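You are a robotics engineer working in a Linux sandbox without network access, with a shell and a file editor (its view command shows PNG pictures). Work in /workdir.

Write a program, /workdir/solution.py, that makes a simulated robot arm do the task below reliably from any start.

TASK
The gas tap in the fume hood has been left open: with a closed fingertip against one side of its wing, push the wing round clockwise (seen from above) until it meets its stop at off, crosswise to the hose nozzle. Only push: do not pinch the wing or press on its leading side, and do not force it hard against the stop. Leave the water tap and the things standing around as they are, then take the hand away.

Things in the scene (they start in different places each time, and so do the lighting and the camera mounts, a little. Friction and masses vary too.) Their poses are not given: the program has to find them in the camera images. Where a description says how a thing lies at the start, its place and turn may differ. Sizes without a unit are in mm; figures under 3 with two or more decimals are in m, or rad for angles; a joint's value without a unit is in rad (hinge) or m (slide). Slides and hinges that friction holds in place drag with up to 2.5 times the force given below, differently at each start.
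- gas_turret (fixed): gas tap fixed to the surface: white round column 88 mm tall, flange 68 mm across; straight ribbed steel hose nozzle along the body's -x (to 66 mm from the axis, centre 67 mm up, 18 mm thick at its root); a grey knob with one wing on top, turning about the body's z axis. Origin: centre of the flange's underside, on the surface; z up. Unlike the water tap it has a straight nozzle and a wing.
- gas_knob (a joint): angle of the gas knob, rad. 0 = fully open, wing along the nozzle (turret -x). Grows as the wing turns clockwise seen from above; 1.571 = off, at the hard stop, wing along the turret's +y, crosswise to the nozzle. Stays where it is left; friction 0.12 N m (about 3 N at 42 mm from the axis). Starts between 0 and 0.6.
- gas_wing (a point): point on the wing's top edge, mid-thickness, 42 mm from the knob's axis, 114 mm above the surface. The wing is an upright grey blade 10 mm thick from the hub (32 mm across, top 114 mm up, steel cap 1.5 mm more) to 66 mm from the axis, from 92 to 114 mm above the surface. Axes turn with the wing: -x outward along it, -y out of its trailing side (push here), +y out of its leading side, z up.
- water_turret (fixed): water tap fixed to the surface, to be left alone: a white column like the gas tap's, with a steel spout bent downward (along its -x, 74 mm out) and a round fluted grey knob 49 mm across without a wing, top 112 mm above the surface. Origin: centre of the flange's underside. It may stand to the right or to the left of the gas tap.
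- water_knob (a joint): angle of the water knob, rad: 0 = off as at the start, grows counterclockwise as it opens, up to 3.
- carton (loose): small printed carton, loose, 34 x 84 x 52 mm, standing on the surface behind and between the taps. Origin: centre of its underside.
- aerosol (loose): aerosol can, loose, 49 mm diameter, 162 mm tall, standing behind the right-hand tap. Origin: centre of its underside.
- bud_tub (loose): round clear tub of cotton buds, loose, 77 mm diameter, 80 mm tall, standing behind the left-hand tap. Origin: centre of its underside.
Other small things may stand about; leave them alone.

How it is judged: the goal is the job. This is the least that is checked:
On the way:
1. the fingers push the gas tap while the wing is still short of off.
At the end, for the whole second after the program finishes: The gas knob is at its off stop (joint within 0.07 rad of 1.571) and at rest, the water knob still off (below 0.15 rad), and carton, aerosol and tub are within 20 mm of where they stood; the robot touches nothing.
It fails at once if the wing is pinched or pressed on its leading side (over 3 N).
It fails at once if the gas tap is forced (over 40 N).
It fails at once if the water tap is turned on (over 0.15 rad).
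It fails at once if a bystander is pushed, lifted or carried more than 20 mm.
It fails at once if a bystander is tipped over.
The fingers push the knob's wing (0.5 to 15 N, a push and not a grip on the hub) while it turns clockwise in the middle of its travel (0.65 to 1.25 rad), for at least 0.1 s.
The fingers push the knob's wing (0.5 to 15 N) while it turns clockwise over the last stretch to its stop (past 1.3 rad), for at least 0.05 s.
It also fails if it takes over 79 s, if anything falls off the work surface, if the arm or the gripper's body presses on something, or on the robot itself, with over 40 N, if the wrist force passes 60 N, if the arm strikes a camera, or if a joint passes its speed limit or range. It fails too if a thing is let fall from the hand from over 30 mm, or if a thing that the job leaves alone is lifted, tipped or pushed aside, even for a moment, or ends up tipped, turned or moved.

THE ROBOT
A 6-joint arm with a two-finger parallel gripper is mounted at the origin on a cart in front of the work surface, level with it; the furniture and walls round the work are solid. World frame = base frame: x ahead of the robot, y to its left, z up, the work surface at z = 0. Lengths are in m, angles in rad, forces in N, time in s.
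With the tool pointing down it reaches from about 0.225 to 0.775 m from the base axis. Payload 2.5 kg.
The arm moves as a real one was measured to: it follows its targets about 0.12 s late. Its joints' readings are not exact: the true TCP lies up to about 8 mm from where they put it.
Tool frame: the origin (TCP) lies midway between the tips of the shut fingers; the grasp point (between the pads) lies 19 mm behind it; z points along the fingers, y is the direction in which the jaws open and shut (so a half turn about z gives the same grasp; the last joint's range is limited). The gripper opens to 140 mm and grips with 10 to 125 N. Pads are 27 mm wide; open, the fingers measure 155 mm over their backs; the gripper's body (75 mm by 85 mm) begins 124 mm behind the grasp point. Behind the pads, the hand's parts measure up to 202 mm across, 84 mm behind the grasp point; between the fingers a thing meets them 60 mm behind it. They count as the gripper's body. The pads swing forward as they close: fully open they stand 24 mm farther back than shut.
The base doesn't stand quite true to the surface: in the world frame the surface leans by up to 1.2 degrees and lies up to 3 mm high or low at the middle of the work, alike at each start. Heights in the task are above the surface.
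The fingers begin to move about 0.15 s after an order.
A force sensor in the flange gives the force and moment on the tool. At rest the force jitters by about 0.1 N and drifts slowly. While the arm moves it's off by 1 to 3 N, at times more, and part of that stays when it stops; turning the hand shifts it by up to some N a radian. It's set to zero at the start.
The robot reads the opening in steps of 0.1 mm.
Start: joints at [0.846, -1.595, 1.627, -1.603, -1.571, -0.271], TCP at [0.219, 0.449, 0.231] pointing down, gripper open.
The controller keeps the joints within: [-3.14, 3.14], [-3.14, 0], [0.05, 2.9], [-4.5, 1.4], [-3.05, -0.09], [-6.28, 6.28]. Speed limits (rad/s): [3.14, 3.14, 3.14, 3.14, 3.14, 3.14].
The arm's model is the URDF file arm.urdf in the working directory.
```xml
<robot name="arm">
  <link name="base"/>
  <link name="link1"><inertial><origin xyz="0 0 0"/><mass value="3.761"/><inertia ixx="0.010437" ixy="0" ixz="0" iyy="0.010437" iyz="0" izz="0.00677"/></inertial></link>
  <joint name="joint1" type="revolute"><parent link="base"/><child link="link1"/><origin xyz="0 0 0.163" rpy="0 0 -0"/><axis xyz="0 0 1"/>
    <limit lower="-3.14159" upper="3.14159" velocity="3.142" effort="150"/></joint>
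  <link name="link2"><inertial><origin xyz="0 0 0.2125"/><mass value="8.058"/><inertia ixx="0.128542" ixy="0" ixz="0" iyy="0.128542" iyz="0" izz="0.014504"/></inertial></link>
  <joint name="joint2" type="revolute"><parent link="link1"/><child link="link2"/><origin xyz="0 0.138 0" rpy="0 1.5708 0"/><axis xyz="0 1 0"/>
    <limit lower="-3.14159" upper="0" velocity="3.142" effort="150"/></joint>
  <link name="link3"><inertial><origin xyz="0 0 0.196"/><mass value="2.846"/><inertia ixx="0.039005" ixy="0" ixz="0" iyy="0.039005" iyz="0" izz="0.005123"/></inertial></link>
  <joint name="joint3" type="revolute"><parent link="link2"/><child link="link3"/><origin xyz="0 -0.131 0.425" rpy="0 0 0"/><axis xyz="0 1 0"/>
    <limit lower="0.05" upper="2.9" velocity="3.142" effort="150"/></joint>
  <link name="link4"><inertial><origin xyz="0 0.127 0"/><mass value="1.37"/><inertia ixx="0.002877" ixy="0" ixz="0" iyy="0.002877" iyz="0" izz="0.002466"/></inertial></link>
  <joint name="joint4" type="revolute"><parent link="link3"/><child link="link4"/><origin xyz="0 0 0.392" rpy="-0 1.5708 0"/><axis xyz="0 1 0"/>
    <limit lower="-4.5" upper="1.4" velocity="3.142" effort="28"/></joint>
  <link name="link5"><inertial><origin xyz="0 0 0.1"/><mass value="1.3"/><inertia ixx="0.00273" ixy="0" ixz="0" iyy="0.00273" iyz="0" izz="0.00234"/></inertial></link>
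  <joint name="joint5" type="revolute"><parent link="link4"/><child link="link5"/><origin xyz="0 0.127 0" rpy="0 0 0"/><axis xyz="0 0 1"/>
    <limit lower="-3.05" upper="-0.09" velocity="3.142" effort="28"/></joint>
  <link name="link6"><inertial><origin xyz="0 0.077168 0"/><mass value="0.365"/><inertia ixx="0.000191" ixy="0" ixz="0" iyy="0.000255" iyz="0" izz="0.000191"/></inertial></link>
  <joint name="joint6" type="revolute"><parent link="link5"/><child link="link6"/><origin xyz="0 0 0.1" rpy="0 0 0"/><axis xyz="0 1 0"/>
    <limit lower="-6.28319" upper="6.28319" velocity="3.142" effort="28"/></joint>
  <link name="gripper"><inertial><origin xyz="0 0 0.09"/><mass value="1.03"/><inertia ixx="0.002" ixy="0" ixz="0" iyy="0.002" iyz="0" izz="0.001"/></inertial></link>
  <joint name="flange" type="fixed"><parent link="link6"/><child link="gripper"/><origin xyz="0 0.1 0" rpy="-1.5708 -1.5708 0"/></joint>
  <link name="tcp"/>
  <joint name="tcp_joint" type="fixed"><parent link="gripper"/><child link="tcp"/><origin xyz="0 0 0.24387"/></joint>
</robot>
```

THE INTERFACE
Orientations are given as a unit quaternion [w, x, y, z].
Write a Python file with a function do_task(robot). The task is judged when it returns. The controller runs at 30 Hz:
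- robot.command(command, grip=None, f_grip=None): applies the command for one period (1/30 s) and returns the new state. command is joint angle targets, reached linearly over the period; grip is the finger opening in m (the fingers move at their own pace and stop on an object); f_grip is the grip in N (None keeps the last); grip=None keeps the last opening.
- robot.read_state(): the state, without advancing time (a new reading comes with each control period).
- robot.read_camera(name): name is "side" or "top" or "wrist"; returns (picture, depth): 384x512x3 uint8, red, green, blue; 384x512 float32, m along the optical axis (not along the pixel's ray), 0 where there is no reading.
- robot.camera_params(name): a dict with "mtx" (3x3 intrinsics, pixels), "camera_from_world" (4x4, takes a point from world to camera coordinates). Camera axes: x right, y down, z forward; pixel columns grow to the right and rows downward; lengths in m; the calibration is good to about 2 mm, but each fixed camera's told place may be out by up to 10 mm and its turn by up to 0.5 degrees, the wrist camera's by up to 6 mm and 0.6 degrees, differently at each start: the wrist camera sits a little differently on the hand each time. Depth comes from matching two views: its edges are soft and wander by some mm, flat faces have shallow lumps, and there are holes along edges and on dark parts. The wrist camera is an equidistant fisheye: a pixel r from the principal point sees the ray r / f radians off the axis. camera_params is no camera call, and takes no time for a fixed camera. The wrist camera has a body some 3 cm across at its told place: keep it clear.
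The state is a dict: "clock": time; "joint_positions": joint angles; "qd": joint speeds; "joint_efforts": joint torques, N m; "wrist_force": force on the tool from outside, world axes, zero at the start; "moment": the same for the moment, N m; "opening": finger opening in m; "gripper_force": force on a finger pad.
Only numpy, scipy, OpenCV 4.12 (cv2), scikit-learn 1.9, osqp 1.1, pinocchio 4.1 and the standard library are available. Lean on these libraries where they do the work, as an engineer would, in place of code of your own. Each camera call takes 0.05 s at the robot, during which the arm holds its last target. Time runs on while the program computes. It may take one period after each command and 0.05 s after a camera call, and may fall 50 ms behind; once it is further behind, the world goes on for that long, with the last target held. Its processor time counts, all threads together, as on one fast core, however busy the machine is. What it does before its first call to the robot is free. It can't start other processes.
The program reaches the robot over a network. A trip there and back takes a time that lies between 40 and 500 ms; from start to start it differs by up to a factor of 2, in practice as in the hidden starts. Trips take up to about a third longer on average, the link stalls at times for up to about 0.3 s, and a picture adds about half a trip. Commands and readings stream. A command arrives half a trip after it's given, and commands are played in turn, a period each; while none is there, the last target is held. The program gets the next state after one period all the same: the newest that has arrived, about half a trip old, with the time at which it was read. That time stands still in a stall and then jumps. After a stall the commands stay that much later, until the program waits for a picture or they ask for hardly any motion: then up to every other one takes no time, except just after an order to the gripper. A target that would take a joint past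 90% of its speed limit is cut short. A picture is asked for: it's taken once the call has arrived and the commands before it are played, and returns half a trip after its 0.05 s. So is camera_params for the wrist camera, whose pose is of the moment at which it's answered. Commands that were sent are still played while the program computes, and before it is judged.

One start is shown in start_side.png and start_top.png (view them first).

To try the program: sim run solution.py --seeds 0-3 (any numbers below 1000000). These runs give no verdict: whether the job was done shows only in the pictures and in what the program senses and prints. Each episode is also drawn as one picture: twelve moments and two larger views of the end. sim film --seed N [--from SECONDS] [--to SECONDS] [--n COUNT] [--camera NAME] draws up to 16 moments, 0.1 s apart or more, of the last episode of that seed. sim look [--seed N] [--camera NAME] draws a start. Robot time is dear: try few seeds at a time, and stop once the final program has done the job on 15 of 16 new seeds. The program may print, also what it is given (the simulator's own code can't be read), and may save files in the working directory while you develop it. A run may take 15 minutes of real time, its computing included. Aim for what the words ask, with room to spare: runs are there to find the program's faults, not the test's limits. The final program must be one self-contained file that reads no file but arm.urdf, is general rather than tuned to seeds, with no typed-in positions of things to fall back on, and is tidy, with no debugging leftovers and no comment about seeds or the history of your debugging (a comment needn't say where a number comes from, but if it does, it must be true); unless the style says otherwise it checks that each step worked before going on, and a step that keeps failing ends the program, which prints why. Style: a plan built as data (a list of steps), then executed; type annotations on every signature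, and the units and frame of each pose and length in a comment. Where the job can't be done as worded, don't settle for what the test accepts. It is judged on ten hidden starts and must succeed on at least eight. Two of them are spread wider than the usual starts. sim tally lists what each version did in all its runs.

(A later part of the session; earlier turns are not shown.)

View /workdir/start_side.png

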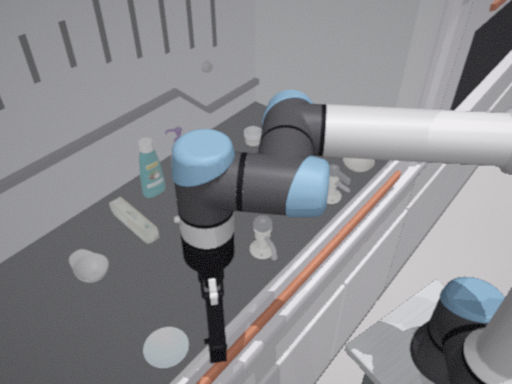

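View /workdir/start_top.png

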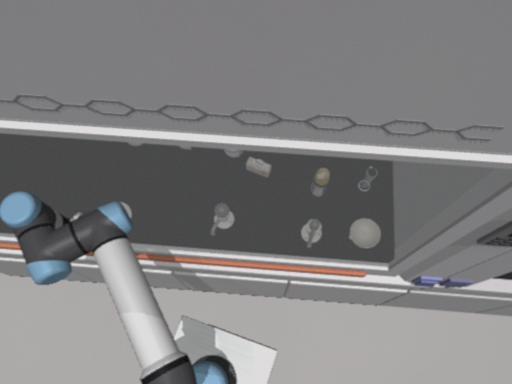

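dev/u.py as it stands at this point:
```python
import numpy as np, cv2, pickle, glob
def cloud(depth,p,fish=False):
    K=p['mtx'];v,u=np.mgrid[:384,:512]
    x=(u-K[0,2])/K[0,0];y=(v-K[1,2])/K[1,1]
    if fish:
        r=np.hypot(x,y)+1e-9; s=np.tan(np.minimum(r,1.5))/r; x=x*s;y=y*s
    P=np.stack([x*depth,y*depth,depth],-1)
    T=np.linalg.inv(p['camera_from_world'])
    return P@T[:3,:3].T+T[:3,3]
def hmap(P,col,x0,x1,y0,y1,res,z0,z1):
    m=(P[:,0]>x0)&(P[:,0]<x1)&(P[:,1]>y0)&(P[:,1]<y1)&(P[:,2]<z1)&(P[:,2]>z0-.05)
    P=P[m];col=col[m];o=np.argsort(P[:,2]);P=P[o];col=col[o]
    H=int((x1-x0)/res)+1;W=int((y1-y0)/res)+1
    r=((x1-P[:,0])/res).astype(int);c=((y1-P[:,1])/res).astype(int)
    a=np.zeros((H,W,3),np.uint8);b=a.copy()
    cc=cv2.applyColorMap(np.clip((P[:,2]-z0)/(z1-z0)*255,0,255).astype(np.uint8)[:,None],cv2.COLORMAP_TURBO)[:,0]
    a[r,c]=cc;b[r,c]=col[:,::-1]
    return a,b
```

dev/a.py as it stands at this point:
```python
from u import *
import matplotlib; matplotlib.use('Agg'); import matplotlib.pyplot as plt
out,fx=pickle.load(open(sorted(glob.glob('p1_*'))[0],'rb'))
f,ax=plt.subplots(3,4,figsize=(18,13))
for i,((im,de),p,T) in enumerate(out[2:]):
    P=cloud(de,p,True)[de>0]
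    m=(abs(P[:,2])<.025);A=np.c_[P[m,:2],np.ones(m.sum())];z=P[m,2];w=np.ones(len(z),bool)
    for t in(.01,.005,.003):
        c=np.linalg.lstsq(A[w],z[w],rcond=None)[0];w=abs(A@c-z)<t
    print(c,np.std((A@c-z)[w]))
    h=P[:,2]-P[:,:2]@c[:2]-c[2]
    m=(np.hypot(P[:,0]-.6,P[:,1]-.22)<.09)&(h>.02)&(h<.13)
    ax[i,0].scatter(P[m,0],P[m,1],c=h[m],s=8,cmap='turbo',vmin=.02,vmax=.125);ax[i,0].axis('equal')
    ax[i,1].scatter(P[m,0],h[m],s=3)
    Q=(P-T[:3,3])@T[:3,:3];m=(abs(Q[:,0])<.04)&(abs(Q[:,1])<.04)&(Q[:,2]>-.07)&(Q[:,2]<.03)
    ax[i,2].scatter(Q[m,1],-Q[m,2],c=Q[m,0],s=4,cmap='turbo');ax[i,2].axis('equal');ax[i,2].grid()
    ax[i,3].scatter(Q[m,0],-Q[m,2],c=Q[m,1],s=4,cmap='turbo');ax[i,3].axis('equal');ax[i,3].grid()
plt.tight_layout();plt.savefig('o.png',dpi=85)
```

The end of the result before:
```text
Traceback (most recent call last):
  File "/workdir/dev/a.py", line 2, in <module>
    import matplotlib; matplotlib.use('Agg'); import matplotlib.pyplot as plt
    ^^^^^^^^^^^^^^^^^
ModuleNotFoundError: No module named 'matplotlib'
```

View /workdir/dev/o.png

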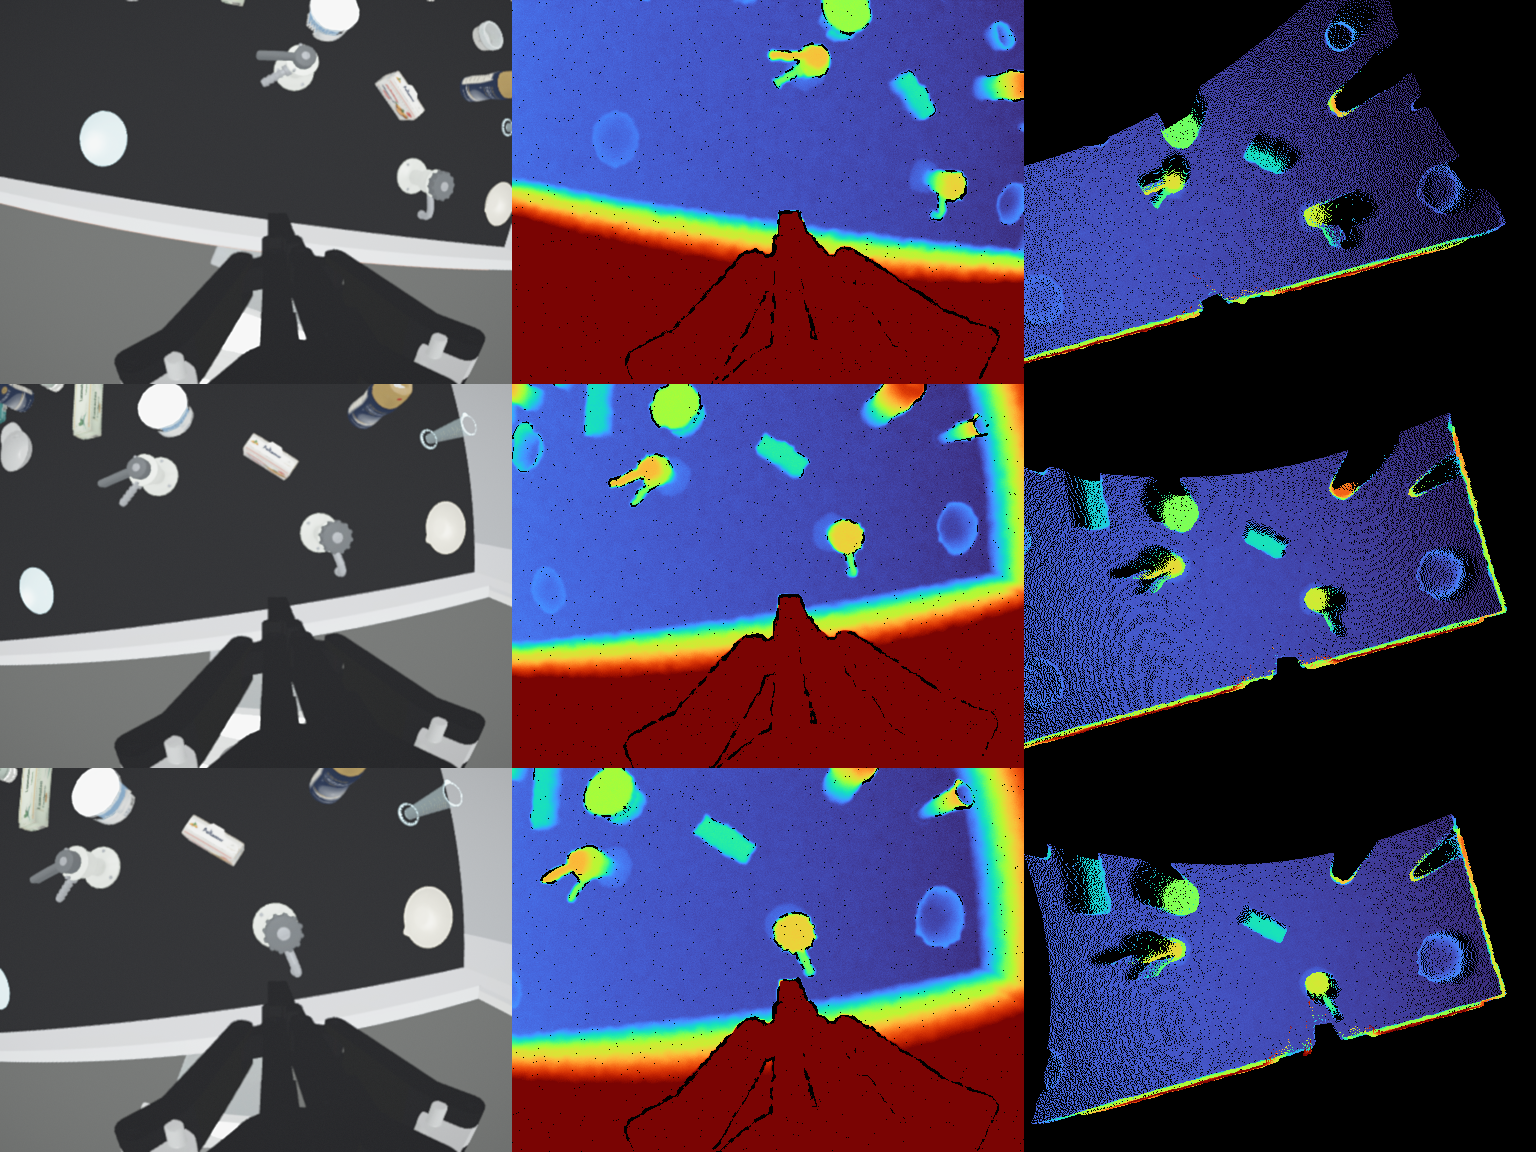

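```bash
cd /workdir/dev; cat >> u.py <<'E'
def scat(x,y,c,cx,cy,half,c0,c1,N=400,grid=.01):
    im=np.full((N,N,3),255,np.uint8);k=N/2/half
    for g in np.arange(-20,21)*grid:
        col=(120,)*3 if abs(g)<1e-9 else (225,)*3
        cv2.line(im,(int(N/2+g*k),0),(int(N/2+g*k),N),col);cv2.line(im,(0,int(N/2+g*k)),(N,int(N/2+g*k)),col)
    if len(x)==0: return im
    cc=cv2.applyColorMap(np.clip((c-c0)/(c1-c0)*255,0,255).astype(np.uint8)[:,None],cv2.COLORMAP_TURBO)[:,0]
    for i in np.argsort(c): cv2.circle(im,(int(N/2+(x[i]-cx)*k),int(N/2-(y[i]-cy)*k)),1,tuple(map(int,cc[i])),-1)
    return im
E
cat > a.py <<'E'
from u import *
out,fx=pickle.load(open(sorted(glob.glob('p1_*'))[0],'rb'))
rows=[]
for i,((im,de),p,T) in enumerate(out[2:]):
    P=cloud(de,p,True)[de>0]
    m=(abs(P[:,2])<.025);A=np.c_[P[m,:2],np.ones(m.sum())];z=P[m,2];w=np.ones(len(z),bool)
    for t in(.01,.005,.003):
        c=np.linalg.lstsq(A[w],z[w],rcond=None)[0];w=abs(A@c-z)<t
    print(c,np.std((A@c-z)[w]))
    h=P[:,2]-P[:,:2]@c[:2]-c[2]
    m=(np.hypot(P[:,0]-.6,P[:,1]-.22)<.09)&(h>.02)&(h<.13)
    r=[scat(P[m,0],P[m,1],h[m],.6,.22,.08,.02,.125),scat(P[m,0],h[m],h[m],.6,.07,.08,.02,.125)]
    Q=(P-T[:3,3])@T[:3,:3];m=(abs(Q[:,0])<.04)&(abs(Q[:,1])<.04)&(Q[:,2]>-.07)&(Q[:,2]<.03)
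    r+=[scat(Q[m,1],-Q[m,2],Q[m,0],0,.02,.05,0,.03),scat(Q[m,0],-Q[m,2],Q[m,1],0,.02,.05,-.02,.02)]
    rows.append(np.hstack(r))
cv2.imwrite('o.png',np.vstack(rows))
E
python3 a.py
```

View /workdir/dev/o.png

```text
[-0.00770694  0.01241535 -0.0011687 ] 0.0010320369607269247
[-0.00499719  0.01678309 -0.00098336] 0.0010339247503301347
[-0.00464241  0.01767409 -0.00072321] 0.0009573674593028949
```

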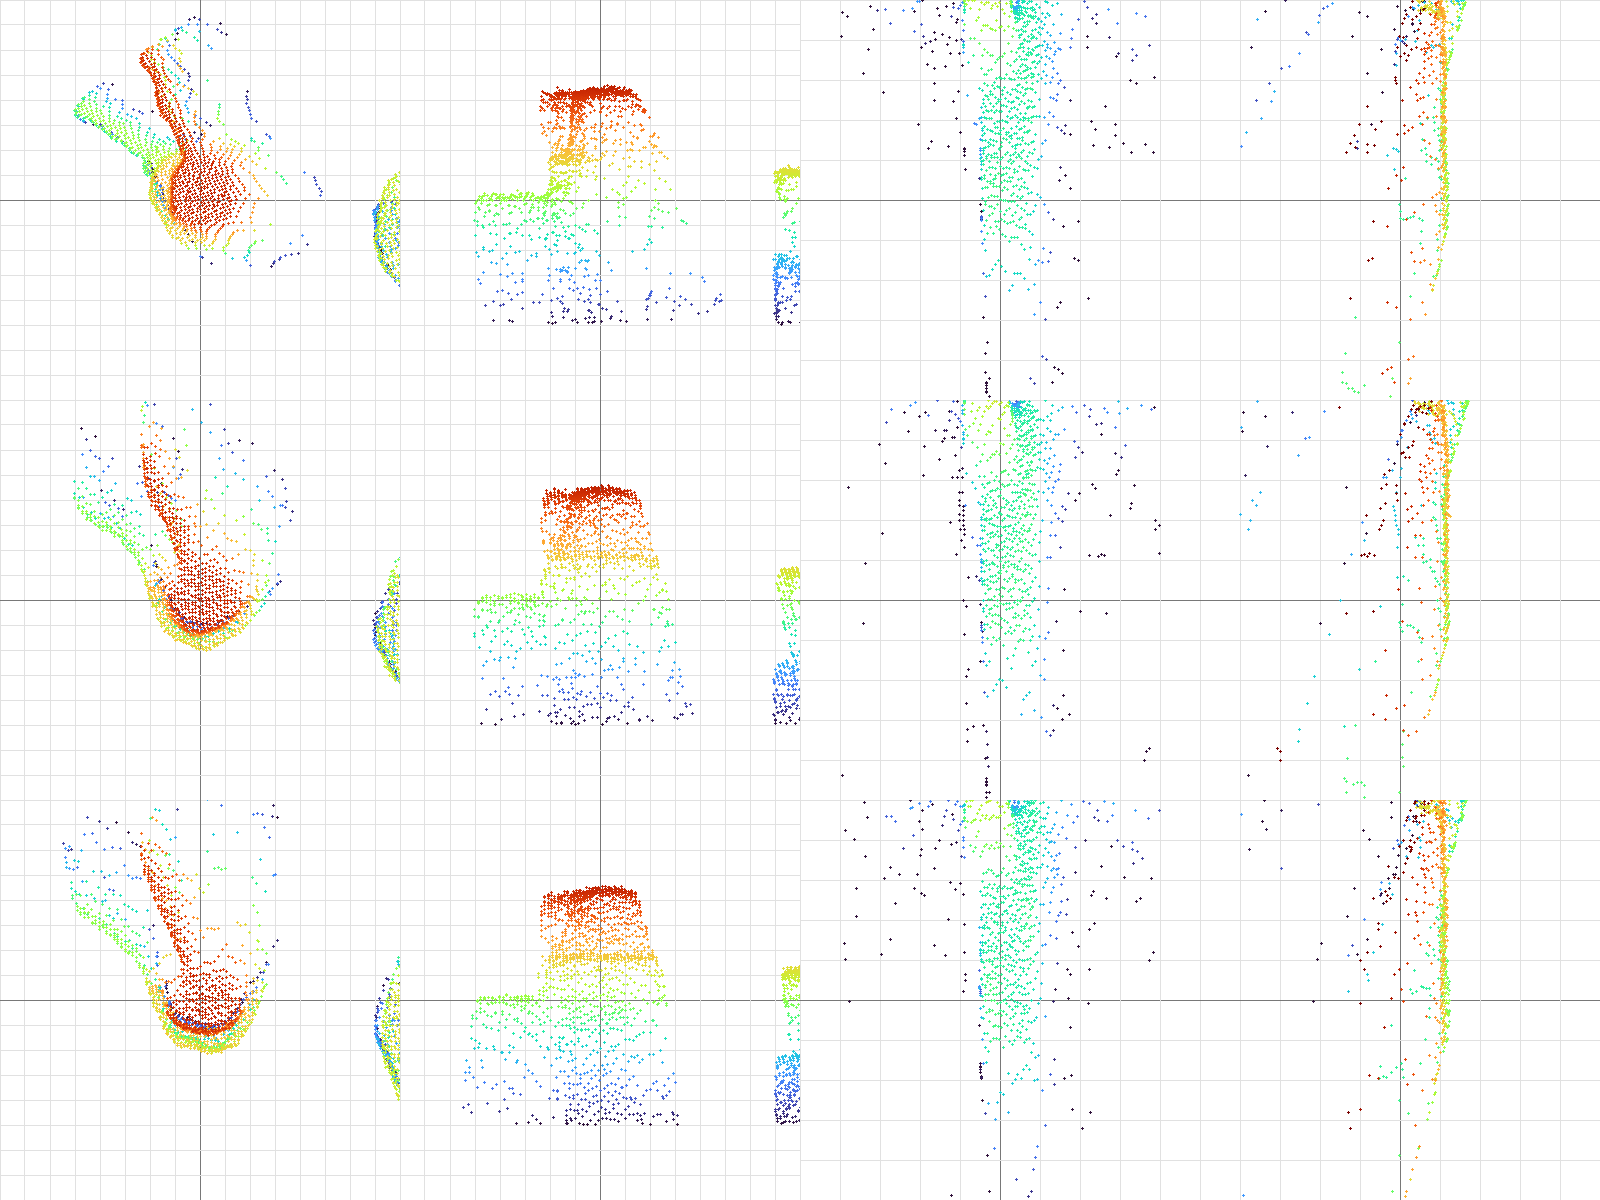

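```bash
cd /workdir; cat > solution.py <<'E'
"""Turn the gas tap off by pushing its wing round with the back of a shut fingertip.

The wrist camera finds the tap, since the fixed cameras' depth ends at the hood's front.
The fingertip follows an arc about the knob's axis, and the wrist force tells the stop.

Units: m, rad, N, s. Frames: world = robot base; tool = TCP, z along the fingers, y along
the jaws' travel. A heading is an angle about world z from world x, counterclockwise.
A height is a length above the work surface. The tool always points down.
"""
from dataclasses import dataclass
from typing import Any, Callable, Optional

import numpy as np
import pinocchio as pin
from sklearn.cluster import DBSCAN

PERIOD = 1 / 30             # s, control period
LAST_RETRY_TIME = 52.0      # s, a retry begun later would not end in time

# Gas tap: lengths in m, radii from the knob's axis, heights above the surface.
HUB_RADIUS = 0.016
WING_HEIGHT = 0.114
WING_HALF_THICKNESS = 0.005
KNOB_TOP_BAND = (0.106, 0.122)      # heights that count as the knob's top
NOZZLE_TOP_BAND = (0.064, 0.080)    # heights that count as the nozzle's top
SPOKE_RADII = (0.032, 0.064)        # radii at which only wing and nozzle stand out
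KNOB_OFF = np.pi / 2                # rad, clockwise from the nozzle
OFF_TOLERANCE = 0.07                # rad

# Shut fingertip: m, tool frame.
PAD_HALF_WIDTH = 0.0135             # along x
TIP_HALF_THICKNESS = 0.0075         # along y

# Viewing and travel.
SURVEY_VIEWS = (                    # TCP positions, m, world; they cover the reach ahead
    (0.47, 0.05, 0.28), (0.40, 0.16, 0.28), (0.47, -0.08, 0.28), (0.55, 0.12, 0.28))
TRAVEL_Z = 0.28                     # m, world z of the TCP, above everything on the surface
HOVER_HEIGHT = 0.19                 # m, TCP above the surface for close views
VIEW_RADIUS = 0.030                 # m, camera out from the knob's axis for close views
NOZZLE_VIEW_SHIFT = 0.085           # m, camera to the trailing side, to see under the wing
TRAVEL_SPEED = 0.18                 # m/s, mean
LOWER_SPEED = 0.035                 # m/s, mean
TURN_SPEED = 0.8                    # rad/s, mean
BUMP_FORCE = 12.0                   # N, a change this large ends a free move

# Pushing.
PUSH_RADIUS = 0.047                 # m, middle of the pad from the knob's axis
PUSH_HEIGHT = 0.097                 # m, TCP above the surface, clear of the nozzle
START_GAP = 0.28                    # rad, fingertip behind the wing on the way down
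CREEP_ARC = 0.17                    # rad, the creep begins this far before the expected stop
OVERRUN_ARC = 0.20                  # rad, and gives up this far past it
SWEEP_RATE = 0.25                   # rad/s
CREEP_RATE = 0.025                  # rad/s
STOP_RISE = 4.0                     # N over the knob's drag that tells the stop
STOP_FORCE_MIN = 8.0                # N, above the knob's greatest drag
PUSH_FORCE_MAX = 14.0               # N


class StepFailed(Exception):
    """A step did not have its intended effect."""


def unit(heading: float) -> np.ndarray:
    """Horizontal unit vector (world x, y) of a heading in rad."""
    return np.array([np.cos(heading), np.sin(heading)])


def wrap(angle: Any) -> Any:
    """The angle or angles, rad, brought into [-pi, pi)."""
    return (angle + np.pi) % (2 * np.pi) - np.pi


def between(values: np.ndarray, band: tuple[float, float]) -> np.ndarray:
    return (values > band[0]) & (values < band[1])


@dataclass(frozen=True)
class Pose:
    """Pose of the downward-pointing tool."""
    position: np.ndarray    # m, world, of the TCP
    heading: float          # rad, world, of the tool's x axis

    @property
    def rotation(self) -> np.ndarray:
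        """World from tool."""
        c, s = unit(self.heading)
        return np.array([[c, s, 0.0], [s, -c, 0.0], [0.0, 0.0, -1.0]])

    def at_z(self, z: float) -> "Pose":
        """The same pose at another world z, m."""
        return Pose(np.append(self.position[:2], z), self.heading)


@dataclass(frozen=True)
class Tap:
    """The gas tap as seen."""
    axis: np.ndarray        # m, world x, y of the knob's axis
    surface_z: float        # m, world z of the surface under it
    wing: float             # rad, world heading of the wing, in [0, 2 pi)

    def tool_pose(self, wing: float, height: float = PUSH_HEIGHT) -> Pose:
        """Pose with the finger's back flat on the trailing side of a wing at this heading.

        wing: rad, world. height: m, TCP above the surface. The tool's x points at the hub.
        """
        trailing = (WING_HALF_THICKNESS + TIP_HALF_THICKNESS) * unit(wing + np.pi / 2)
        xy = self.axis + PUSH_RADIUS * unit(wing) + trailing
        return Pose(np.append(xy, self.surface_z + height), wing - np.pi)


class Arm:
    """Cartesian motion and wrist-camera views."""

    def __init__(self, robot: Any, model: pin.Model) -> None:
        self.robot = robot
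        self.model = model
        self.data = model.createData()
        self.tcp_frame = model.getFrameId("tcp")
        self.state = robot.read_state()
        self.target = np.array(self.state["joint_positions"])      # rad
        world_from_tool = self.forward(self.target)
        x_axis = world_from_tool.rotation[:, 0]
        self.pose = Pose(world_from_tool.translation.copy(), np.arctan2(x_axis[1], x_axis[0]))
        camera = robot.camera_params("wrist")
        self.rays = fisheye_rays(camera["mtx"])
        # 4x4, m
        self.tool_from_camera = np.linalg.inv(
            camera["camera_from_world"] @ world_from_tool.homogeneous)

    def forward(self, joints: np.ndarray) -> pin.SE3:
        """World from tool, m, at these joint angles in rad."""
        pin.framesForwardKinematics(self.model, self.data, joints)
        return self.data.oMf[self.tcp_frame].copy()

    def inverse(self, pose: Pose) -> np.ndarray:
        """Joint angles, rad, that reach the pose, found from the present target."""
        joints = self.target.copy()
        for _ in range(20):
            now = self.forward(joints)
            error = np.append(pose.position - now.translation,
                              pin.log3(pose.rotation @ now.rotation.T))
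            if np.linalg.norm(error) < 1e-6:
                if np.all(between(joints, (self.model.lowerPositionLimit,
                                           self.model.upperPositionLimit))):
                    return joints
                break
            jacobian = pin.computeFrameJacobian(
                self.model, self.data, joints, self.tcp_frame, pin.LOCAL_WORLD_ALIGNED)
            joints = joints + np.linalg.solve(jacobian, error)
        raise StepFailed(f"{pose.position.round(3)} is out of reach")

    def command(self, pose: Pose) -> None:
        """Send one period's target, fingers shut."""
        self.target = self.inverse(pose)
        self.pose = pose
        self.state = self.robot.command(self.target, 0.0, 40.0)

    def hold(self, duration: float) -> np.ndarray:
        """Stand still for this many s; returns the wrist force at the end (N, world)."""
        forces = []
        for _ in range(round(duration / PERIOD)):
            self.command(self.pose)
            forces.append(self.state["wrist_force"])
        return np.median(forces[-5:], axis=0)

    def settle(self) -> np.ndarray:
        """Wait until the readings show the arm at its target; returns the force (N, world)."""
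        for _ in range(30):
            force = self.hold(0.1)
            if np.abs(self.state["joint_positions"] - self.target).max() < 1e-3:
                return self.hold(0.2)
        raise StepFailed(f"the arm does not reach its target (force {force.round(1)} N)")

    def move(self, goal: Pose, speed: float = TRAVEL_SPEED, guarded: bool = True) -> None:
        """Move in a straight line at this mean speed, m/s; if guarded, fail on a bump."""
        start, start_force = self.pose, self.state["wrist_force"]
        shift, turn = goal.position - start.position, goal.heading - start.heading
        duration = max(np.linalg.norm(shift) / speed, abs(turn) / TURN_SPEED, 0.6)
        for phase in np.linspace(0.0, np.pi, round(duration / PERIOD) + 1)[1:]:
            share = (1 - np.cos(phase)) / 2
            self.command(Pose(start.position + share * shift, start.heading + share * turn))
            if guarded and np.linalg.norm(self.state["wrist_force"] - start_force) > BUMP_FORCE:
                raise StepFailed("the hand bumped into something")

    def pose_for_camera(self, xy: np.ndarray, z: float, heading: float) -> Pose:
        """Pose with the camera over xy and the TCP at z (m, world), at a heading in rad."""
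        camera = Pose(np.zeros(3), heading).rotation @ self.tool_from_camera[:3, 3]
        return Pose(np.append(xy - camera[:2], z), heading)

    def scan_in_tool_frame(self) -> np.ndarray:
        """Come to rest and take the wrist camera's points (n x 3, m, tool frame)."""
        self.settle()
        _, depth = self.robot.read_camera("wrist")
        points = self.rays[depth > 0] * depth[depth > 0, None]
        return points @ self.tool_from_camera[:3, :3].T + self.tool_from_camera[:3, 3]

    def scan(self) -> np.ndarray:
        """Come to rest and take the wrist camera's points (n x 3, m, world)."""
        return self.scan_in_tool_frame() @ self.pose.rotation.T + self.pose.position


def fisheye_rays(intrinsics: np.ndarray) -> np.ndarray:
    """Each pixel's point at 1 m depth (rows x columns x 3, m, camera frame)."""
    rows, columns = np.mgrid[:384, :512]
    x = (columns - intrinsics[0, 2]) / intrinsics[0, 0]
    y = (rows - intrinsics[1, 2]) / intrinsics[1, 1]
    angle = np.maximum(np.hypot(x, y), 1e-9)
    scale = np.tan(angle) / angle
    return np.stack([x * scale, y * scale, np.ones_like(x)], axis=-1)


def heights_above_surface(points: np.ndarray) -> np.ndarray:
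    """Heights, m, of world points (n x 3, m) over a plane fitted to the work surface."""
    design = np.column_stack([points[:, :2], np.ones(len(points))])
    heights = points[:, 2]
    for tolerance in (0.025, 0.010, 0.004):     # m
        on_surface = np.flatnonzero(np.abs(heights) < tolerance)[::10]
        if len(on_surface) < 300:
            raise StepFailed("the work surface is not in view")
        plane = np.linalg.lstsq(design[on_surface], points[on_surface, 2], rcond=None)[0]
        heights = points[:, 2] - design @ plane
    return heights


def polar(xy: np.ndarray, axis: np.ndarray) -> tuple[np.ndarray, np.ndarray]:
    """Radii (m) and headings (rad) of points about an axis, both in world x, y (m)."""
    offsets = xy - axis
    return np.hypot(*offsets.T), np.arctan2(offsets[:, 1], offsets[:, 0])


def fit_knob(top: np.ndarray) -> Optional[Tap]:
    """Fit hub and wing to a patch of points (n x 3, m, world); None if it is not that shape."""
    xy = top[:, :2]
    axis = np.median(xy, axis=0)
    for _ in range(25):     # the mean shift slides along the wing on to the wider hub
        in_hub = polar(xy, axis)[0] < HUB_RADIUS + 0.005
        if not in_hub.any():
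            return None
        axis = xy[in_hub].mean(axis=0)
    radii, _ = polar(xy, axis)
    in_wing = between(radii, SPOKE_RADII)
    if in_wing.sum() < 15 or not 0.052 < np.quantile(radii, 0.99) < 0.078:
        return None
    outward = xy[in_wing].mean(axis=0) - axis
    wing = np.arctan2(outward[1], outward[0]) % (2 * np.pi)
    along, across = (xy - axis) @ unit(wing), (xy - axis) @ unit(wing + np.pi / 2)
    on_wing = (along > 0) & (np.abs(across) < WING_HALF_THICKNESS + 0.004)
    hub_width = np.ptp(across[in_hub])
    if np.mean(in_hub | on_wing) < 0.9 or hub_width < 1.4 * HUB_RADIUS:
        return None
    return Tap(axis, float(np.median(top[:, 2])) - WING_HEIGHT, wing)


def find_tap(points: np.ndarray) -> Tap:
    """The one free-standing winged knob among the points (n x 3, m, world)."""
    heights = heights_above_surface(points)
    level = points[between(heights, KNOB_TOP_BAND)]
    taller = points[between(heights, (0.13, 0.15)), :2]
    labels = DBSCAN(eps=0.005, min_samples=5).fit_predict(level[:, :2]) if len(level) else []
    taps = []
    for label in set(labels) - {-1}:
        tap = fit_knob(level[labels == label])
        if tap is not None and np.sum(polar(taller, tap.axis)[0] < 0.03) < 20:
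            taps.append(tap)
    if len(taps) != 1:
        raise StepFailed(f"{len(taps)} winged knobs in view")
    return taps[0]


def find_knob_angle(points: np.ndarray, tap: Tap) -> float:
    """The knob's angle, rad, clockwise from nozzle to wing, in points (n x 3, m, world)."""
    xy = points[between(points[:, 2] - tap.surface_z, NOZZLE_TOP_BAND), :2]
    radii, headings = polar(xy, tap.axis)
    angles = wrap(headings[between(radii, SPOKE_RADII)] - tap.wing)
    half_width = 0.16       # rad, that the nozzle covers to each side
    trials = np.arange(-0.1, KNOB_OFF + 0.2, 0.02)
    support = (np.abs(angles - trials[:, None]) < half_width).sum(axis=1)
    if support.max() < 40:
        raise StepFailed("the hose nozzle is not in view")
    angle = trials[support.argmax()]
    for _ in range(5):
        angle = angles[np.abs(angles - angle) < half_width].mean()
    return float(angle)


def fingertip_offset(points: np.ndarray) -> np.ndarray:
    """Where the shut pads are seen less where they are (x, y, m, tool frame).

    points: n x 3, m, tool frame. The camera sees the pads' +x edges.
    """
    pads = points[between(points[:, 2], (-0.040, -0.012))
                  & between(points[:, 0], (0.0, 0.03)) & (np.abs(points[:, 1]) < 0.02)]
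    if len(pads) < 60:
        raise StepFailed("the fingertip is not in view")
    edge_x = np.median(pads[:, 0])
    edge = pads[np.abs(pads[:, 0] - edge_x) < 0.002]
    return np.array([edge_x - PAD_HALF_WIDTH, np.quantile(edge[:, 1], [0.05, 0.95]).mean()])


class Job:
    """The steps' actions and what they have learnt. Each checks its own result."""

    def __init__(self, arm: Arm) -> None:
        self.arm = arm
        self.views_tried = 0
        self.tap: Optional[Tap] = None
        self.off_heading = 0.0                      # rad, world, of the wing at its stop
        self.push_heading: Optional[float] = None   # rad, world; None while the hand is up
        self.force_zero = np.zeros(3)               # N, world, the reading out of contact

    def shut_fingers(self) -> None:
        self.arm.move(self.arm.pose.at_z(TRAVEL_Z), speed=0.05)
        for _ in range(15):
            if self.arm.state["opening"] < 0.002:
                return
            self.arm.hold(0.2)
        raise StepFailed("the fingers do not shut")

    def survey(self) -> None:
        view = SURVEY_VIEWS[self.views_tried % len(SURVEY_VIEWS)]
        self.views_tried += 1
        self.arm.move(Pose(np.array(view), 0.0))
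        self.tap = find_tap(self.arm.scan())

    def align_camera(self) -> None:
        """Shift the camera's told place so that it sees the fingertip where that is."""
        offset = fingertip_offset(self.arm.scan_in_tool_frame())
        if np.linalg.norm(offset) > 0.014:
            raise StepFailed(f"the fingertip is seen {offset.round(3)} m out of place")
        self.arm.tool_from_camera[:2, 3] -= offset

    def look_at_tap(self, camera_xy: np.ndarray, heading: float) -> tuple[Tap, np.ndarray]:
        """The tap and all points (m, world) seen from over camera_xy (m, world).

        heading: rad, world, of the tool.
        """
        self.arm.move(self.arm.pose_for_camera(
            camera_xy, self.tap.surface_z + HOVER_HEIGHT, heading))
        points = self.arm.scan()
        tap = find_tap(points)
        if np.linalg.norm(tap.axis - self.tap.axis) > 0.025:
            raise StepFailed("the tap is not where it was seen before")
        return tap, points

    def measure_tap(self) -> None:
        """Take the nozzle from the trailing side, then axis and wing from straight above."""
        wing = self.tap.wing
        over_wing = self.tap.axis + VIEW_RADIUS * unit(wing)
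        beside_wing = over_wing + NOZZLE_VIEW_SHIFT * unit(wing + np.pi / 2)
        from_side, points = self.look_at_tap(beside_wing, wing - np.pi)
        self.off_heading = from_side.wing + find_knob_angle(points, from_side) - KNOB_OFF
        self.tap, _ = self.look_at_tap(over_wing, wing - np.pi)
        if abs(self.tap.wing - from_side.wing) > 0.15:
            raise StepFailed("two views of the wing disagree")

    def lower_fingertip(self) -> None:
        heading = self.tap.wing + START_GAP
        self.arm.move(self.tap.tool_pose(heading, HOVER_HEIGHT))
        self.push_heading = heading
        self.arm.move(self.tap.tool_pose(heading, WING_HEIGHT + 0.015), speed=0.08)
        force_above = self.arm.settle()
        self.arm.move(self.tap.tool_pose(heading), speed=LOWER_SPEED)
        self.force_zero = self.arm.settle()
        if np.linalg.norm(self.force_zero - force_above) > 5.0:
            raise StepFailed("the fingertip came down on something")

    def advance(self, rate: float) -> float:
        """Go clockwise for a period at this rate, rad/s; returns the push on the wing, N."""
        self.push_heading -= rate * PERIOD
        self.arm.command(self.tap.tool_pose(self.push_heading))
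        reaction = self.arm.state["wrist_force"] - self.force_zero
        return float(reaction[:2] @ unit(self.push_heading + np.pi / 2))

    def sweep_wing(self) -> None:
        """Push the wing round to a little short of its stop, easing in and out."""
        rate = 0.0      # rad/s
        while (remaining := self.push_heading - self.off_heading - CREEP_ARC) > 0:
            rate = min(rate + 0.5 * PERIOD, SWEEP_RATE, CREEP_RATE + remaining)
            if self.advance(rate) > PUSH_FORCE_MAX:
                raise StepFailed("the wing is blocked short of off")

    def creep_to_stop(self) -> None:
        """Go on slowly until the force rises clearly above the knob's drag."""
        pushes = []     # N, one for each new reading
        clock = None
        while self.push_heading > self.off_heading - OVERRUN_ARC:
            link_stalled = self.arm.state["clock"] == clock
            clock = self.arm.state["clock"]
            pushes.append(self.advance(0.0 if link_stalled else CREEP_RATE))
            drag = np.median(pushes[:30])
            limit = np.clip(drag + STOP_RISE, STOP_FORCE_MIN, PUSH_FORCE_MAX)
            if len(pushes) >= 3 and min(pushes[-3:]) > limit:
                return
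        raise StepFailed("no stop was felt")

    def release(self) -> None:
        """If the fingertip is down, draw it back from the wing and lift it clear."""
        if self.push_heading is None:
            return
        if self.push_heading < self.tap.wing:
            for _ in range(round(START_GAP / (2 * SWEEP_RATE) / PERIOD)):
                self.advance(-2 * SWEEP_RATE)
        self.arm.move(self.arm.pose.at_z(self.tap.surface_z + HOVER_HEIGHT), 0.08, guarded=False)
        self.push_heading = None

    def confirm_off(self) -> None:
        """Look from between wing and nozzle to see that they stand crosswise."""
        bisector = self.off_heading + KNOB_OFF / 2
        self.tap, points = self.look_at_tap(
            self.tap.axis + VIEW_RADIUS * unit(bisector), bisector - np.pi)
        angle = find_knob_angle(points, self.tap)
        print(f"knob seen at {angle:.3f} rad")
        if angle < KNOB_OFF - OFF_TOLERANCE:
            raise StepFailed("the wing is short of off")

    def withdraw(self) -> None:
        self.arm.move(self.arm.pose.at_z(TRAVEL_Z), speed=0.1)
        self.arm.settle()


@dataclass(frozen=True)
class Step:
    name: str
    action: Callable[[Job], None]
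    retry_from: str         # name of the step to take up again if this one fails
    attempts: int = 2


PLAN = [
    Step("shut fingers", Job.shut_fingers, "shut fingers"),
    Step("survey", Job.survey, "survey", attempts=len(SURVEY_VIEWS)),
    Step("align camera", Job.align_camera, "align camera", attempts=3),
    Step("measure tap", Job.measure_tap, "survey", attempts=3),
    Step("lower fingertip", Job.lower_fingertip, "measure tap"),
    Step("sweep wing", Job.sweep_wing, "measure tap"),
    Step("creep to stop", Job.creep_to_stop, "measure tap"),
    Step("release", Job.release, "release"),
    Step("confirm off", Job.confirm_off, "measure tap"),
    Step("withdraw", Job.withdraw, "withdraw"),
]


def execute(plan: list[Step], job: Job) -> None:
    """Run the steps in turn; after a failure lift the hand clear, then retry or give up."""
    names = [step.name for step in plan]
    failures = dict.fromkeys(names, 0)
    index = 0
    while index < len(plan):
        step = plan[index]
        try:
            step.action(job)
            index += 1
        except StepFailed as reason:
            print(f"'{step.name}' failed: {reason}")
            failures[step.name] += 1
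            job.release()
            out_of_time = job.arm.state["clock"] > LAST_RETRY_TIME
            if out_of_time or failures[step.name] >= step.attempts:
                print(f"giving up at '{step.name}': no {'time' if out_of_time else 'tries'} left")
                return
            index = names.index(step.retry_from)
    print("the gas tap is off")


def do_task(robot: Any) -> None:
    model = pin.buildModelFromUrdf("arm.urdf")
    execute(PLAN, Job(Arm(robot, model)))
E
cat > dev/tail.py <<'E'


# ---- dev logging
import pickle, time, dataclasses
_do=do_task
def do_task(robot):
    L={'scans':[],'push':[],'ev':[]}
    class R:
        def __getattr__(s,n): return getattr(robot,n)
        def read_camera(s,n):
            r=robot.read_camera(n);L['scans'].append([r,None]);return r
    sc=Arm.scan_in_tool_frame
    def scan(s):
        p=sc(s);L['scans'][-1][1]=(s.pose.position,s.pose.heading,s.tool_from_camera.copy());L['rays']=s.rays;return p
    Arm.scan_in_tool_frame=scan
    ad=Job.advance
    def adv(s,rate):
        f=ad(s,rate);T=s.arm.forward(s.arm.state['joint_positions']).rotation
        L['push'].append([s.arm.state['clock'],rate,KNOB_OFF+s.off_heading-s.push_heading,KNOB_OFF+wrap(s.off_heading-np.arctan2(T[1,0],T[0,0])-np.pi),f,*(s.arm.state['wrist_force']-s.force_zero)]);return f
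    Job.advance=adv
    def w(st):
        def a(j):
            st.action(j)
            x=''
            if st.name in('survey','measure tap','confirm off'): x=f'{j.tap.axis.round(4)} z {j.tap.surface_z:.4f} wing {j.tap.wing:.3f} off {j.off_heading:.3f} knob {KNOB_OFF+j.off_heading-j.tap.wing:.3f}'
            if st.name=='align camera': x=((j.arm.tool_from_camera[:2,3]-[.0736,-.0153])*1e3).round(1)
            if st.name=='creep to stop':
                P=np.array(L['push']);c=P[np.isclose(P[:,1],CREEP_RATE)];x=f'cmd {P[-1,2]:.3f} meas {P[-1,3]:.3f} drag {np.median(c[:30,4]):.1f} f {P[-1,4]:.1f}'
            if st.name=='release': x=f'peak {np.array(L["push"])[:,4].max():.1f}'
            if len(x): print(f'{j.arm.state["clock"]:.1f}',st.name,x)
        return dataclasses.replace(st,action=a)
    PLAN[:]=[w(s) for s in PLAN]
    try: _do(R())
    finally:
        L['rays']=L['rays'].astype('f4');pickle.dump(L,open(f'/workdir/dev/r_{int(time.time()*1000)}.pkl','wb'))
E
cat solution.py dev/tail.py > dev/dbg.py
cat > dev/a.py <<'E'
import sys;sys.path.insert(0,'..')
from u import *
import solution as S,time
out,fx=pickle.load(open(sorted(glob.glob('p1_*'))[0],'rb'))
for (im,de),p,T in out[2:]:
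    P=cloud(de,p,True)[de>0];t=time.process_time()
    try:
        tap=S.find_tap(P);print(tap,S.find_knob_angle(P,tap),time.process_time()-t)
    except S.StepFailed as e: print(e)
    print(S.fingertip_offset((P-T[:3,3])@T[:3,:3]))
E
cd dev; python3 a.py
```

```text
Tap(axis=array([0.60065097, 0.22466926]), surface_z=-0.004710756965195559, wing=np.float64(1.9726215156998856)) 0.5722856013555453 0.3713840930000001
[-0.00250796  0.00178838]
Tap(axis=array([0.60067841, 0.22094772]), surface_z=-0.0019824392991507206, wing=np.float64(1.9643726681306422)) 0.5207374920451024 0.2346062419999999
[-0.00207336  0.00200963]
Tap(axis=array([0.60154991, 0.21790454]), surface_z=-0.0015023170463053653, wing=np.float64(1.937845707409747)) 0.523982907968061 0.282609533
[-0.00257771  0.00189561]
```

```bash
cd /workdir; sim run dev/dbg.py --seeds 0-1
```

```text
seed 0: ran (39.99 s)
  peaks (forces smoothed over 0.04 s; joint_speed as a share of its limit): {'wrist_N': 11.31, 'joint_speed': 0.55}
  printed:
    4.8 survey [0.6002 0.2208] z -0.0020 wing 1.939 off 0.000 knob -0.368
    5.7 align camera [ 2.3 -1.8]
    10.9 measure tap [0.6055 0.2271] z -0.0037 wing 1.955 off 0.960 knob 0.576
    32.6 creep to stop cmd 1.668 meas 1.653 drag 7.2 f 11.8
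    34.3 release peak 15.6
    knob seen at 1.581 rad
    36.0 confirm off [0.6069 0.2266] z -0.0035 wing 0.958 off 0.960 knob 1.573
    the gas tap is off
seed 1: ran (39.19 s)
  peaks (forces smoothed over 0.04 s; joint_speed as a share of its limit): {'wrist_N': 10.48, 'joint_speed': 0.39}
  printed:
    4.5 survey [ 0.6552 -0.0912] z -0.0118 wing 3.414 off 0.000 knob -1.843
    5.3 align camera [2.4 2.9]
    10.0 measure tap [ 0.6593 -0.0961] z -0.0095 wing 3.401 off 1.857 knob 0.027
    32.1 creep to stop cmd 1.649 meas 1.638 drag 5.4 f 9.8
    33.9 release peak 11.5
    knob seen at 1.571 rad
    35.4 confirm off [ 0.6609 -0.0944] z -0.0097 wing 1.850 off 1.857 knob 1.577
    the gas tap is off
seed 0 drawn, picture: /workdir/pics/film_7_0.png
seed 1 drawn, picture: /workdir/pics/film_7_1.png
2 run
```

View /workdir/pics/film_7_1.png

```bash
cd /workdir/dev; cat > f.py <<'E'
from u import *
import sys
rows=[]
for f in sorted(glob.glob('r_*'))[-int(sys.argv[1]):]:
    P=np.array(pickle.load(open(f,'rb'))['push'])
    im=np.full((250,1500,3),255,np.uint8)
    Y=lambda v:(200-v*10).astype(int)
    for g in range(-5,21,5): cv2.line(im,(0,200-g*10),(1500,200-g*10),(200,)*3)
    X=((P[:,0]-P[0,0])*35).astype(int)
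    cv2.polylines(im,[np.c_[X,Y(P[:,4])].astype('i4')],0,(0,0,255));cv2.polylines(im,[np.c_[X,Y(P[:,7])].astype('i4')],0,(255,0,0))
    cv2.polylines(im,[np.c_[X,Y(P[:,3]*10)].astype('i4')],0,(0,150,0))
    X=(1000+(P[:,3]-1.3)*1000).astype(int);m=X>1000
    for g in range(1000,1500,100): cv2.line(im,(g,0),(g,250),(200,)*3)
    cv2.polylines(im,[np.c_[X,Y(P[:,4])][m].astype('i4')],0,(0,0,0))
    rows.append(im)
cv2.imwrite('o.png',np.vstack(rows))
E
python3 f.py 2
```

View /workdir/dev/o.png

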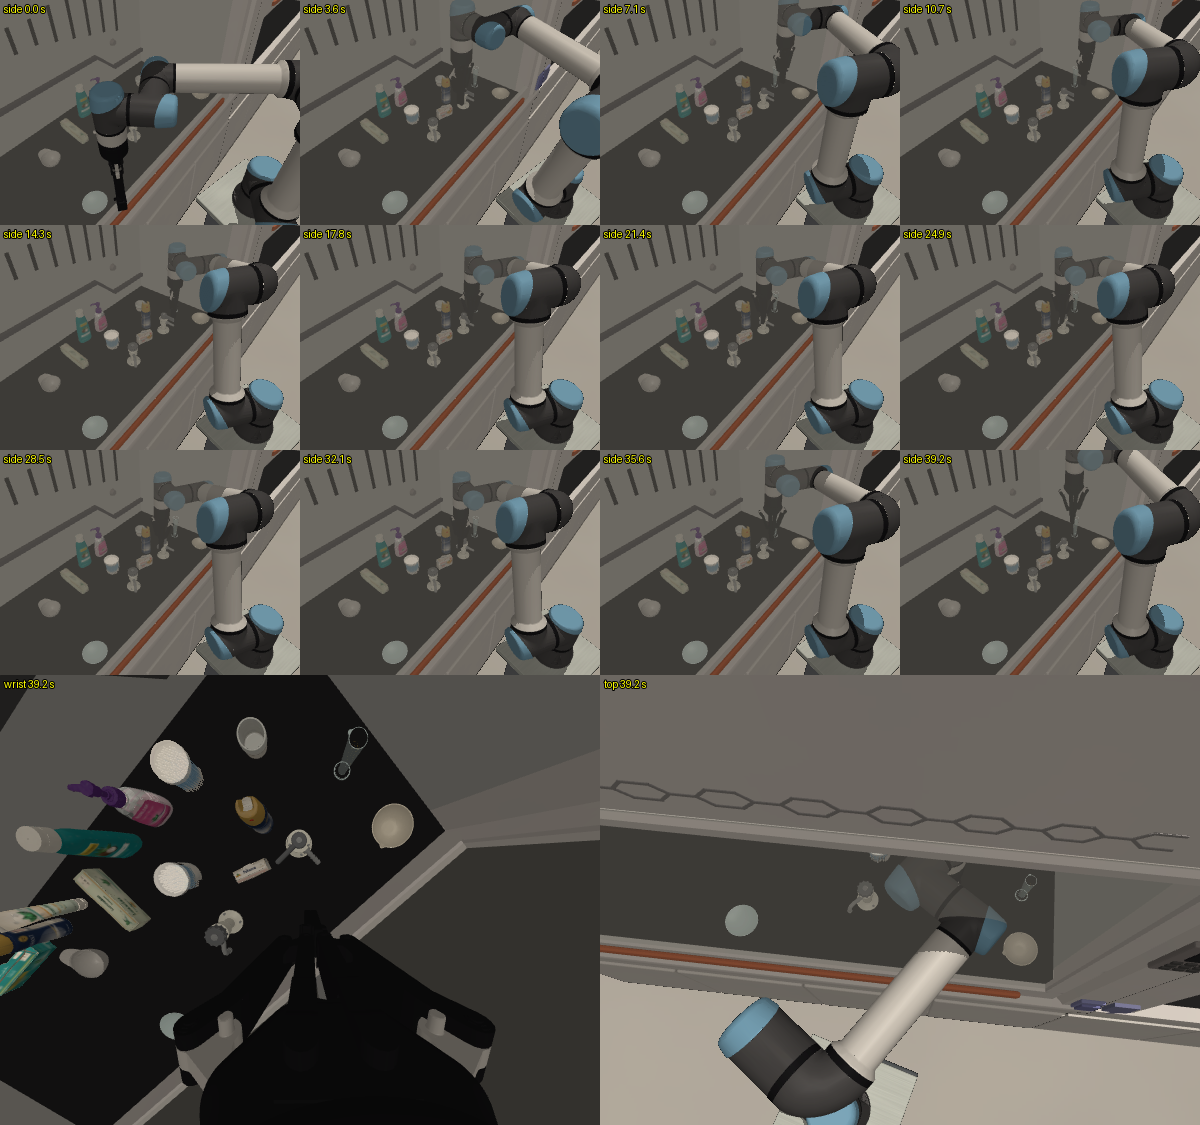

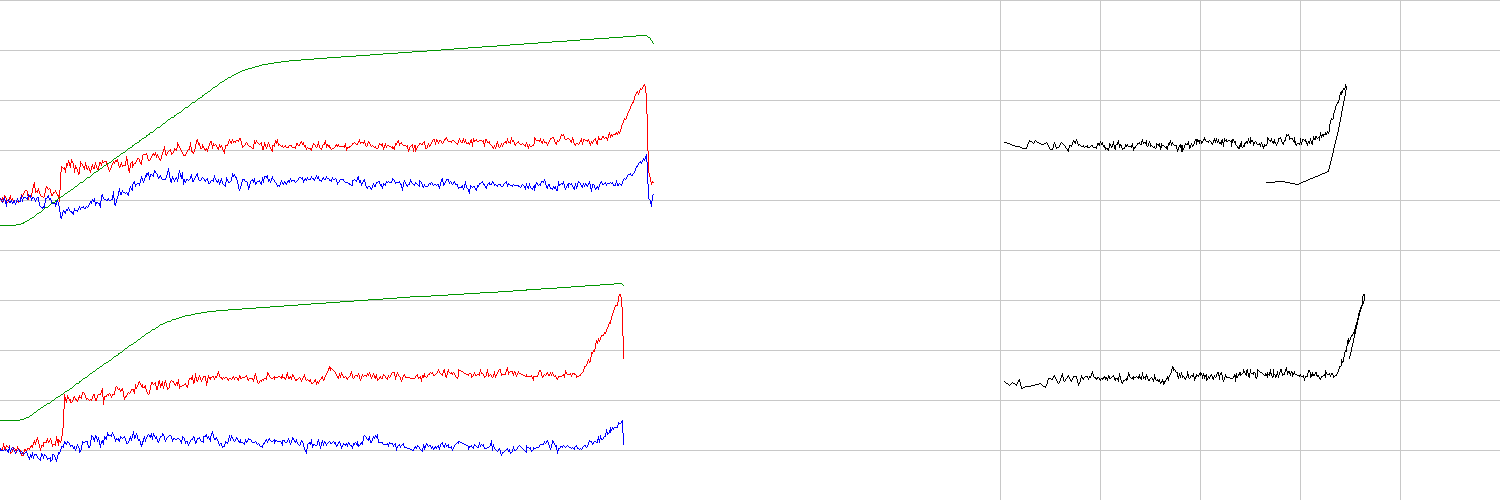

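```bash
cd /workdir; python3 - <<'E'
s=open('solution.py').read()
def r(a,b):
    global s
    assert s.count(a)==1,a
    s=s.replace(a,b)
r("LAST_RETRY_TIME = 52.0 ","LAST_RETRY_TIME = 48.0 ")
r("TRAVEL_SPEED = 0.18 ","TRAVEL_SPEED = 0.15 ")
r("TURN_SPEED = 0.8 ","TURN_SPEED = 0.6 ")
r("CREEP_ARC = 0.17 ","CREEP_ARC = 0.14 ")
r("OVERRUN_ARC = 0.20 ","OVERRUN_ARC = 0.24 ")
r("STOP_RISE = 4.0 ","CONTACT_RISE = 1.0                  # N, a step this large tells that the wing is met\nSTOP_RISE = 3.5 ")
r("# N, above the knob's greatest drag","# N, above the knob's greatest drag at PUSH_RADIUS")
r("PUSH_FORCE_MAX = 14.0               # N","PUSH_FORCE_MAX = 17.0               # N as read, the sensor's drift included")
r('''        rate = 0.0      # rad/s
''','''        rate = 0.0      # rad/s
        pushes = []     # N, one for each period
''')
r('''            if self.advance(rate) > PUSH_FORCE_MAX:
                raise StepFailed("the wing is blocked short of off")
''','''            pushes.append(self.advance(rate))
            if pushes[-1] > PUSH_FORCE_MAX:
                raise StepFailed("the wing is blocked short of off")
        if self.tap.wing - self.push_heading > START_GAP:
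            smooth = median_filter(pushes, size=7)
            if np.max(smooth[10:] - smooth[:-10]) < CONTACT_RISE:
                raise StepFailed("the fingertip did not meet the wing")
''')
r("from sklearn","from scipy.ndimage import median_filter\nfrom sklearn")
r("# N, one for each new reading","# N, one for each period")
r('''        self.push_heading = None

    def confirm''','''        self.arm.settle()
        self.push_heading = None

    def confirm''')
r('''    execute(PLAN, Job(Arm(robot, model)))
''','''    try:
        execute(PLAN, Job(Arm(robot, model)))
    except StepFailed as reason:
        print(f"giving up, the hand could not be lifted clear: {reason}")
''')
open('solution.py','w').write(s)
E
cat solution.py dev/tail.py > dev/dbg.py; sim run dev/dbg.py --seeds 2-7
```

```text
seed 2: ran (41.07 s)
  peaks (forces smoothed over 0.04 s; joint_speed as a share of its limit): {'wrist_N': 14.12, 'joint_speed': 0.36}
  printed:
    5.3 survey [0.583  0.2624] z -0.0115 wing 2.456 off 0.000 knob -0.886
    6.3 align camera [ 4.8 -2. ]
    11.6 measure tap [0.5862 0.2658] z -0.0099 wing 2.468 off 1.308 knob 0.411
    32.1 creep to stop cmd 1.653 meas 1.637 drag 7.0 f 11.5
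    34.8 release peak 13.9
    knob seen at 1.609 rad
    36.7 confirm off [0.5874 0.2664] z -0.0096 wing 1.291 off 1.308 knob 1.588
    the gas tap is off
seed 3: ran (36.57 s)
  peaks (forces smoothed over 0.04 s; joint_speed as a share of its limit): {'wrist_N': 14.05, 'joint_speed': 0.27}
  printed:
    4.8 survey [ 0.5255 -0.0343] z -0.0081 wing 2.934 off 0.000 knob -1.363
    5.5 align camera [-0.2 -1. ]
    9.7 measure tap [ 0.5244 -0.0355] z -0.0077 wing 2.924 off 1.395 knob 0.042
    29.0 creep to stop cmd 1.606 meas 1.597 drag 6.9 f 11.3
    31.3 release peak 13.8
    knob seen at 1.609 rad
    32.9 confirm off [ 0.5261 -0.034 ] z -0.0076 wing 1.416 off 1.395 knob 1.549
    the gas tap is off
seed 4: ran (40.83 s)
  peaks (forces smoothed over 0.04 s; joint_speed as a share of its limit): {'wrist_N': 16.34, 'joint_speed': 0.38}
  printed:
    5.4 survey [0.5254 0.2002] z -0.0124 wing 2.468 off 0.000 knob -0.897
    6.4 align camera [-1.4 -1.4]
    11.4 measure tap [0.5244 0.2047] z -0.0131 wing 2.484 off 1.226 knob 0.313
    32.2 creep to stop cmd 1.656 meas 1.642 drag -0.3 f 8.8
    34.7 release peak 12.3
    knob seen at 1.608 rad
    36.6 confirm off [0.5271 0.2048] z -0.0130 wing 1.242 off 1.226 knob 1.555
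    the gas tap is off
seed 5: ran (37.98 s)
  peaks (forces smoothed over 0.04 s; joint_speed as a share of its limit): {'wrist_N': 11.45, 'joint_speed': 0.27}
  printed:
    5.1 survey [ 0.6041 -0.1466] z -0.0164 wing 1.957 off 0.000 knob -0.387
    6.0 align camera [-4.4 -3.4]
    11.2 measure tap [ 0.601  -0.1473] z -0.0148 wing 1.942 off 0.989 knob 0.618
    29.7 creep to stop cmd 1.637 meas 1.625 drag 3.9 f 8.1
    32.1 release peak 11.5
    knob seen at 1.604 rad
    33.9 confirm off [ 0.6025 -0.1474] z -0.0148 wing 0.983 off 0.989 knob 1.577
    the gas tap is off
seed 6: ran (39.11 s)
  peaks (forces smoothed over 0.04 s; joint_speed as a share of its limit): {'wrist_N': 13.82, 'joint_speed': 0.27}
  printed:
    5.2 survey [0.5473 0.2014] z -0.0055 wing 2.812 off 0.000 knob -1.241
    6.1 align camera [ 0.3 -2.9]
    10.6 measure tap [0.5475 0.2044] z -0.0058 wing 2.813 off 1.292 knob 0.050
    30.6 creep to stop cmd 1.616 meas 1.598 drag 7.0 f 11.3
    33.2 release peak 15.9
    knob seen at 1.604 rad
    35.0 confirm off [0.5493 0.2058] z -0.0055 wing 1.325 off 1.292 knob 1.538
    the gas tap is off
seed 7: ran (36.2 s)
  peaks (forces smoothed over 0.04 s; joint_speed as a share of its limit): {'wrist_N': 13.77, 'joint_speed': 0.27}
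  printed:
    4.8 survey [0.5368 0.0358] z -0.0109 wing 2.831 off 0.000 knob -1.261
    5.6 align camera [0.4 0.5]
    9.3 measure tap [0.5371 0.0359] z -0.0107 wing 2.828 off 1.519 knob 0.262
    28.4 creep to stop cmd 1.621 meas 1.610 drag 7.4 f 12.1
    30.9 release peak 14.5
    knob seen at 1.585 rad
    32.5 confirm off [0.5384 0.037 ] z -0.0107 wing 1.545 off 1.519 knob 1.545
    the gas tap is off
seed 2 drawn, picture: /workdir/pics/film_13_2.png
seed 3 drawn, picture: /workdir/pics/film_13_3.png
seed 4 drawn, picture: /workdir/pics/film_13_4.png
seed 5 drawn, picture: /workdir/pics/film_13_5.png
seed 6 drawn, picture: /workdir/pics/film_13_6.png
seed 7 drawn, picture: /workdir/pics/film_13_7.png
6 run
```

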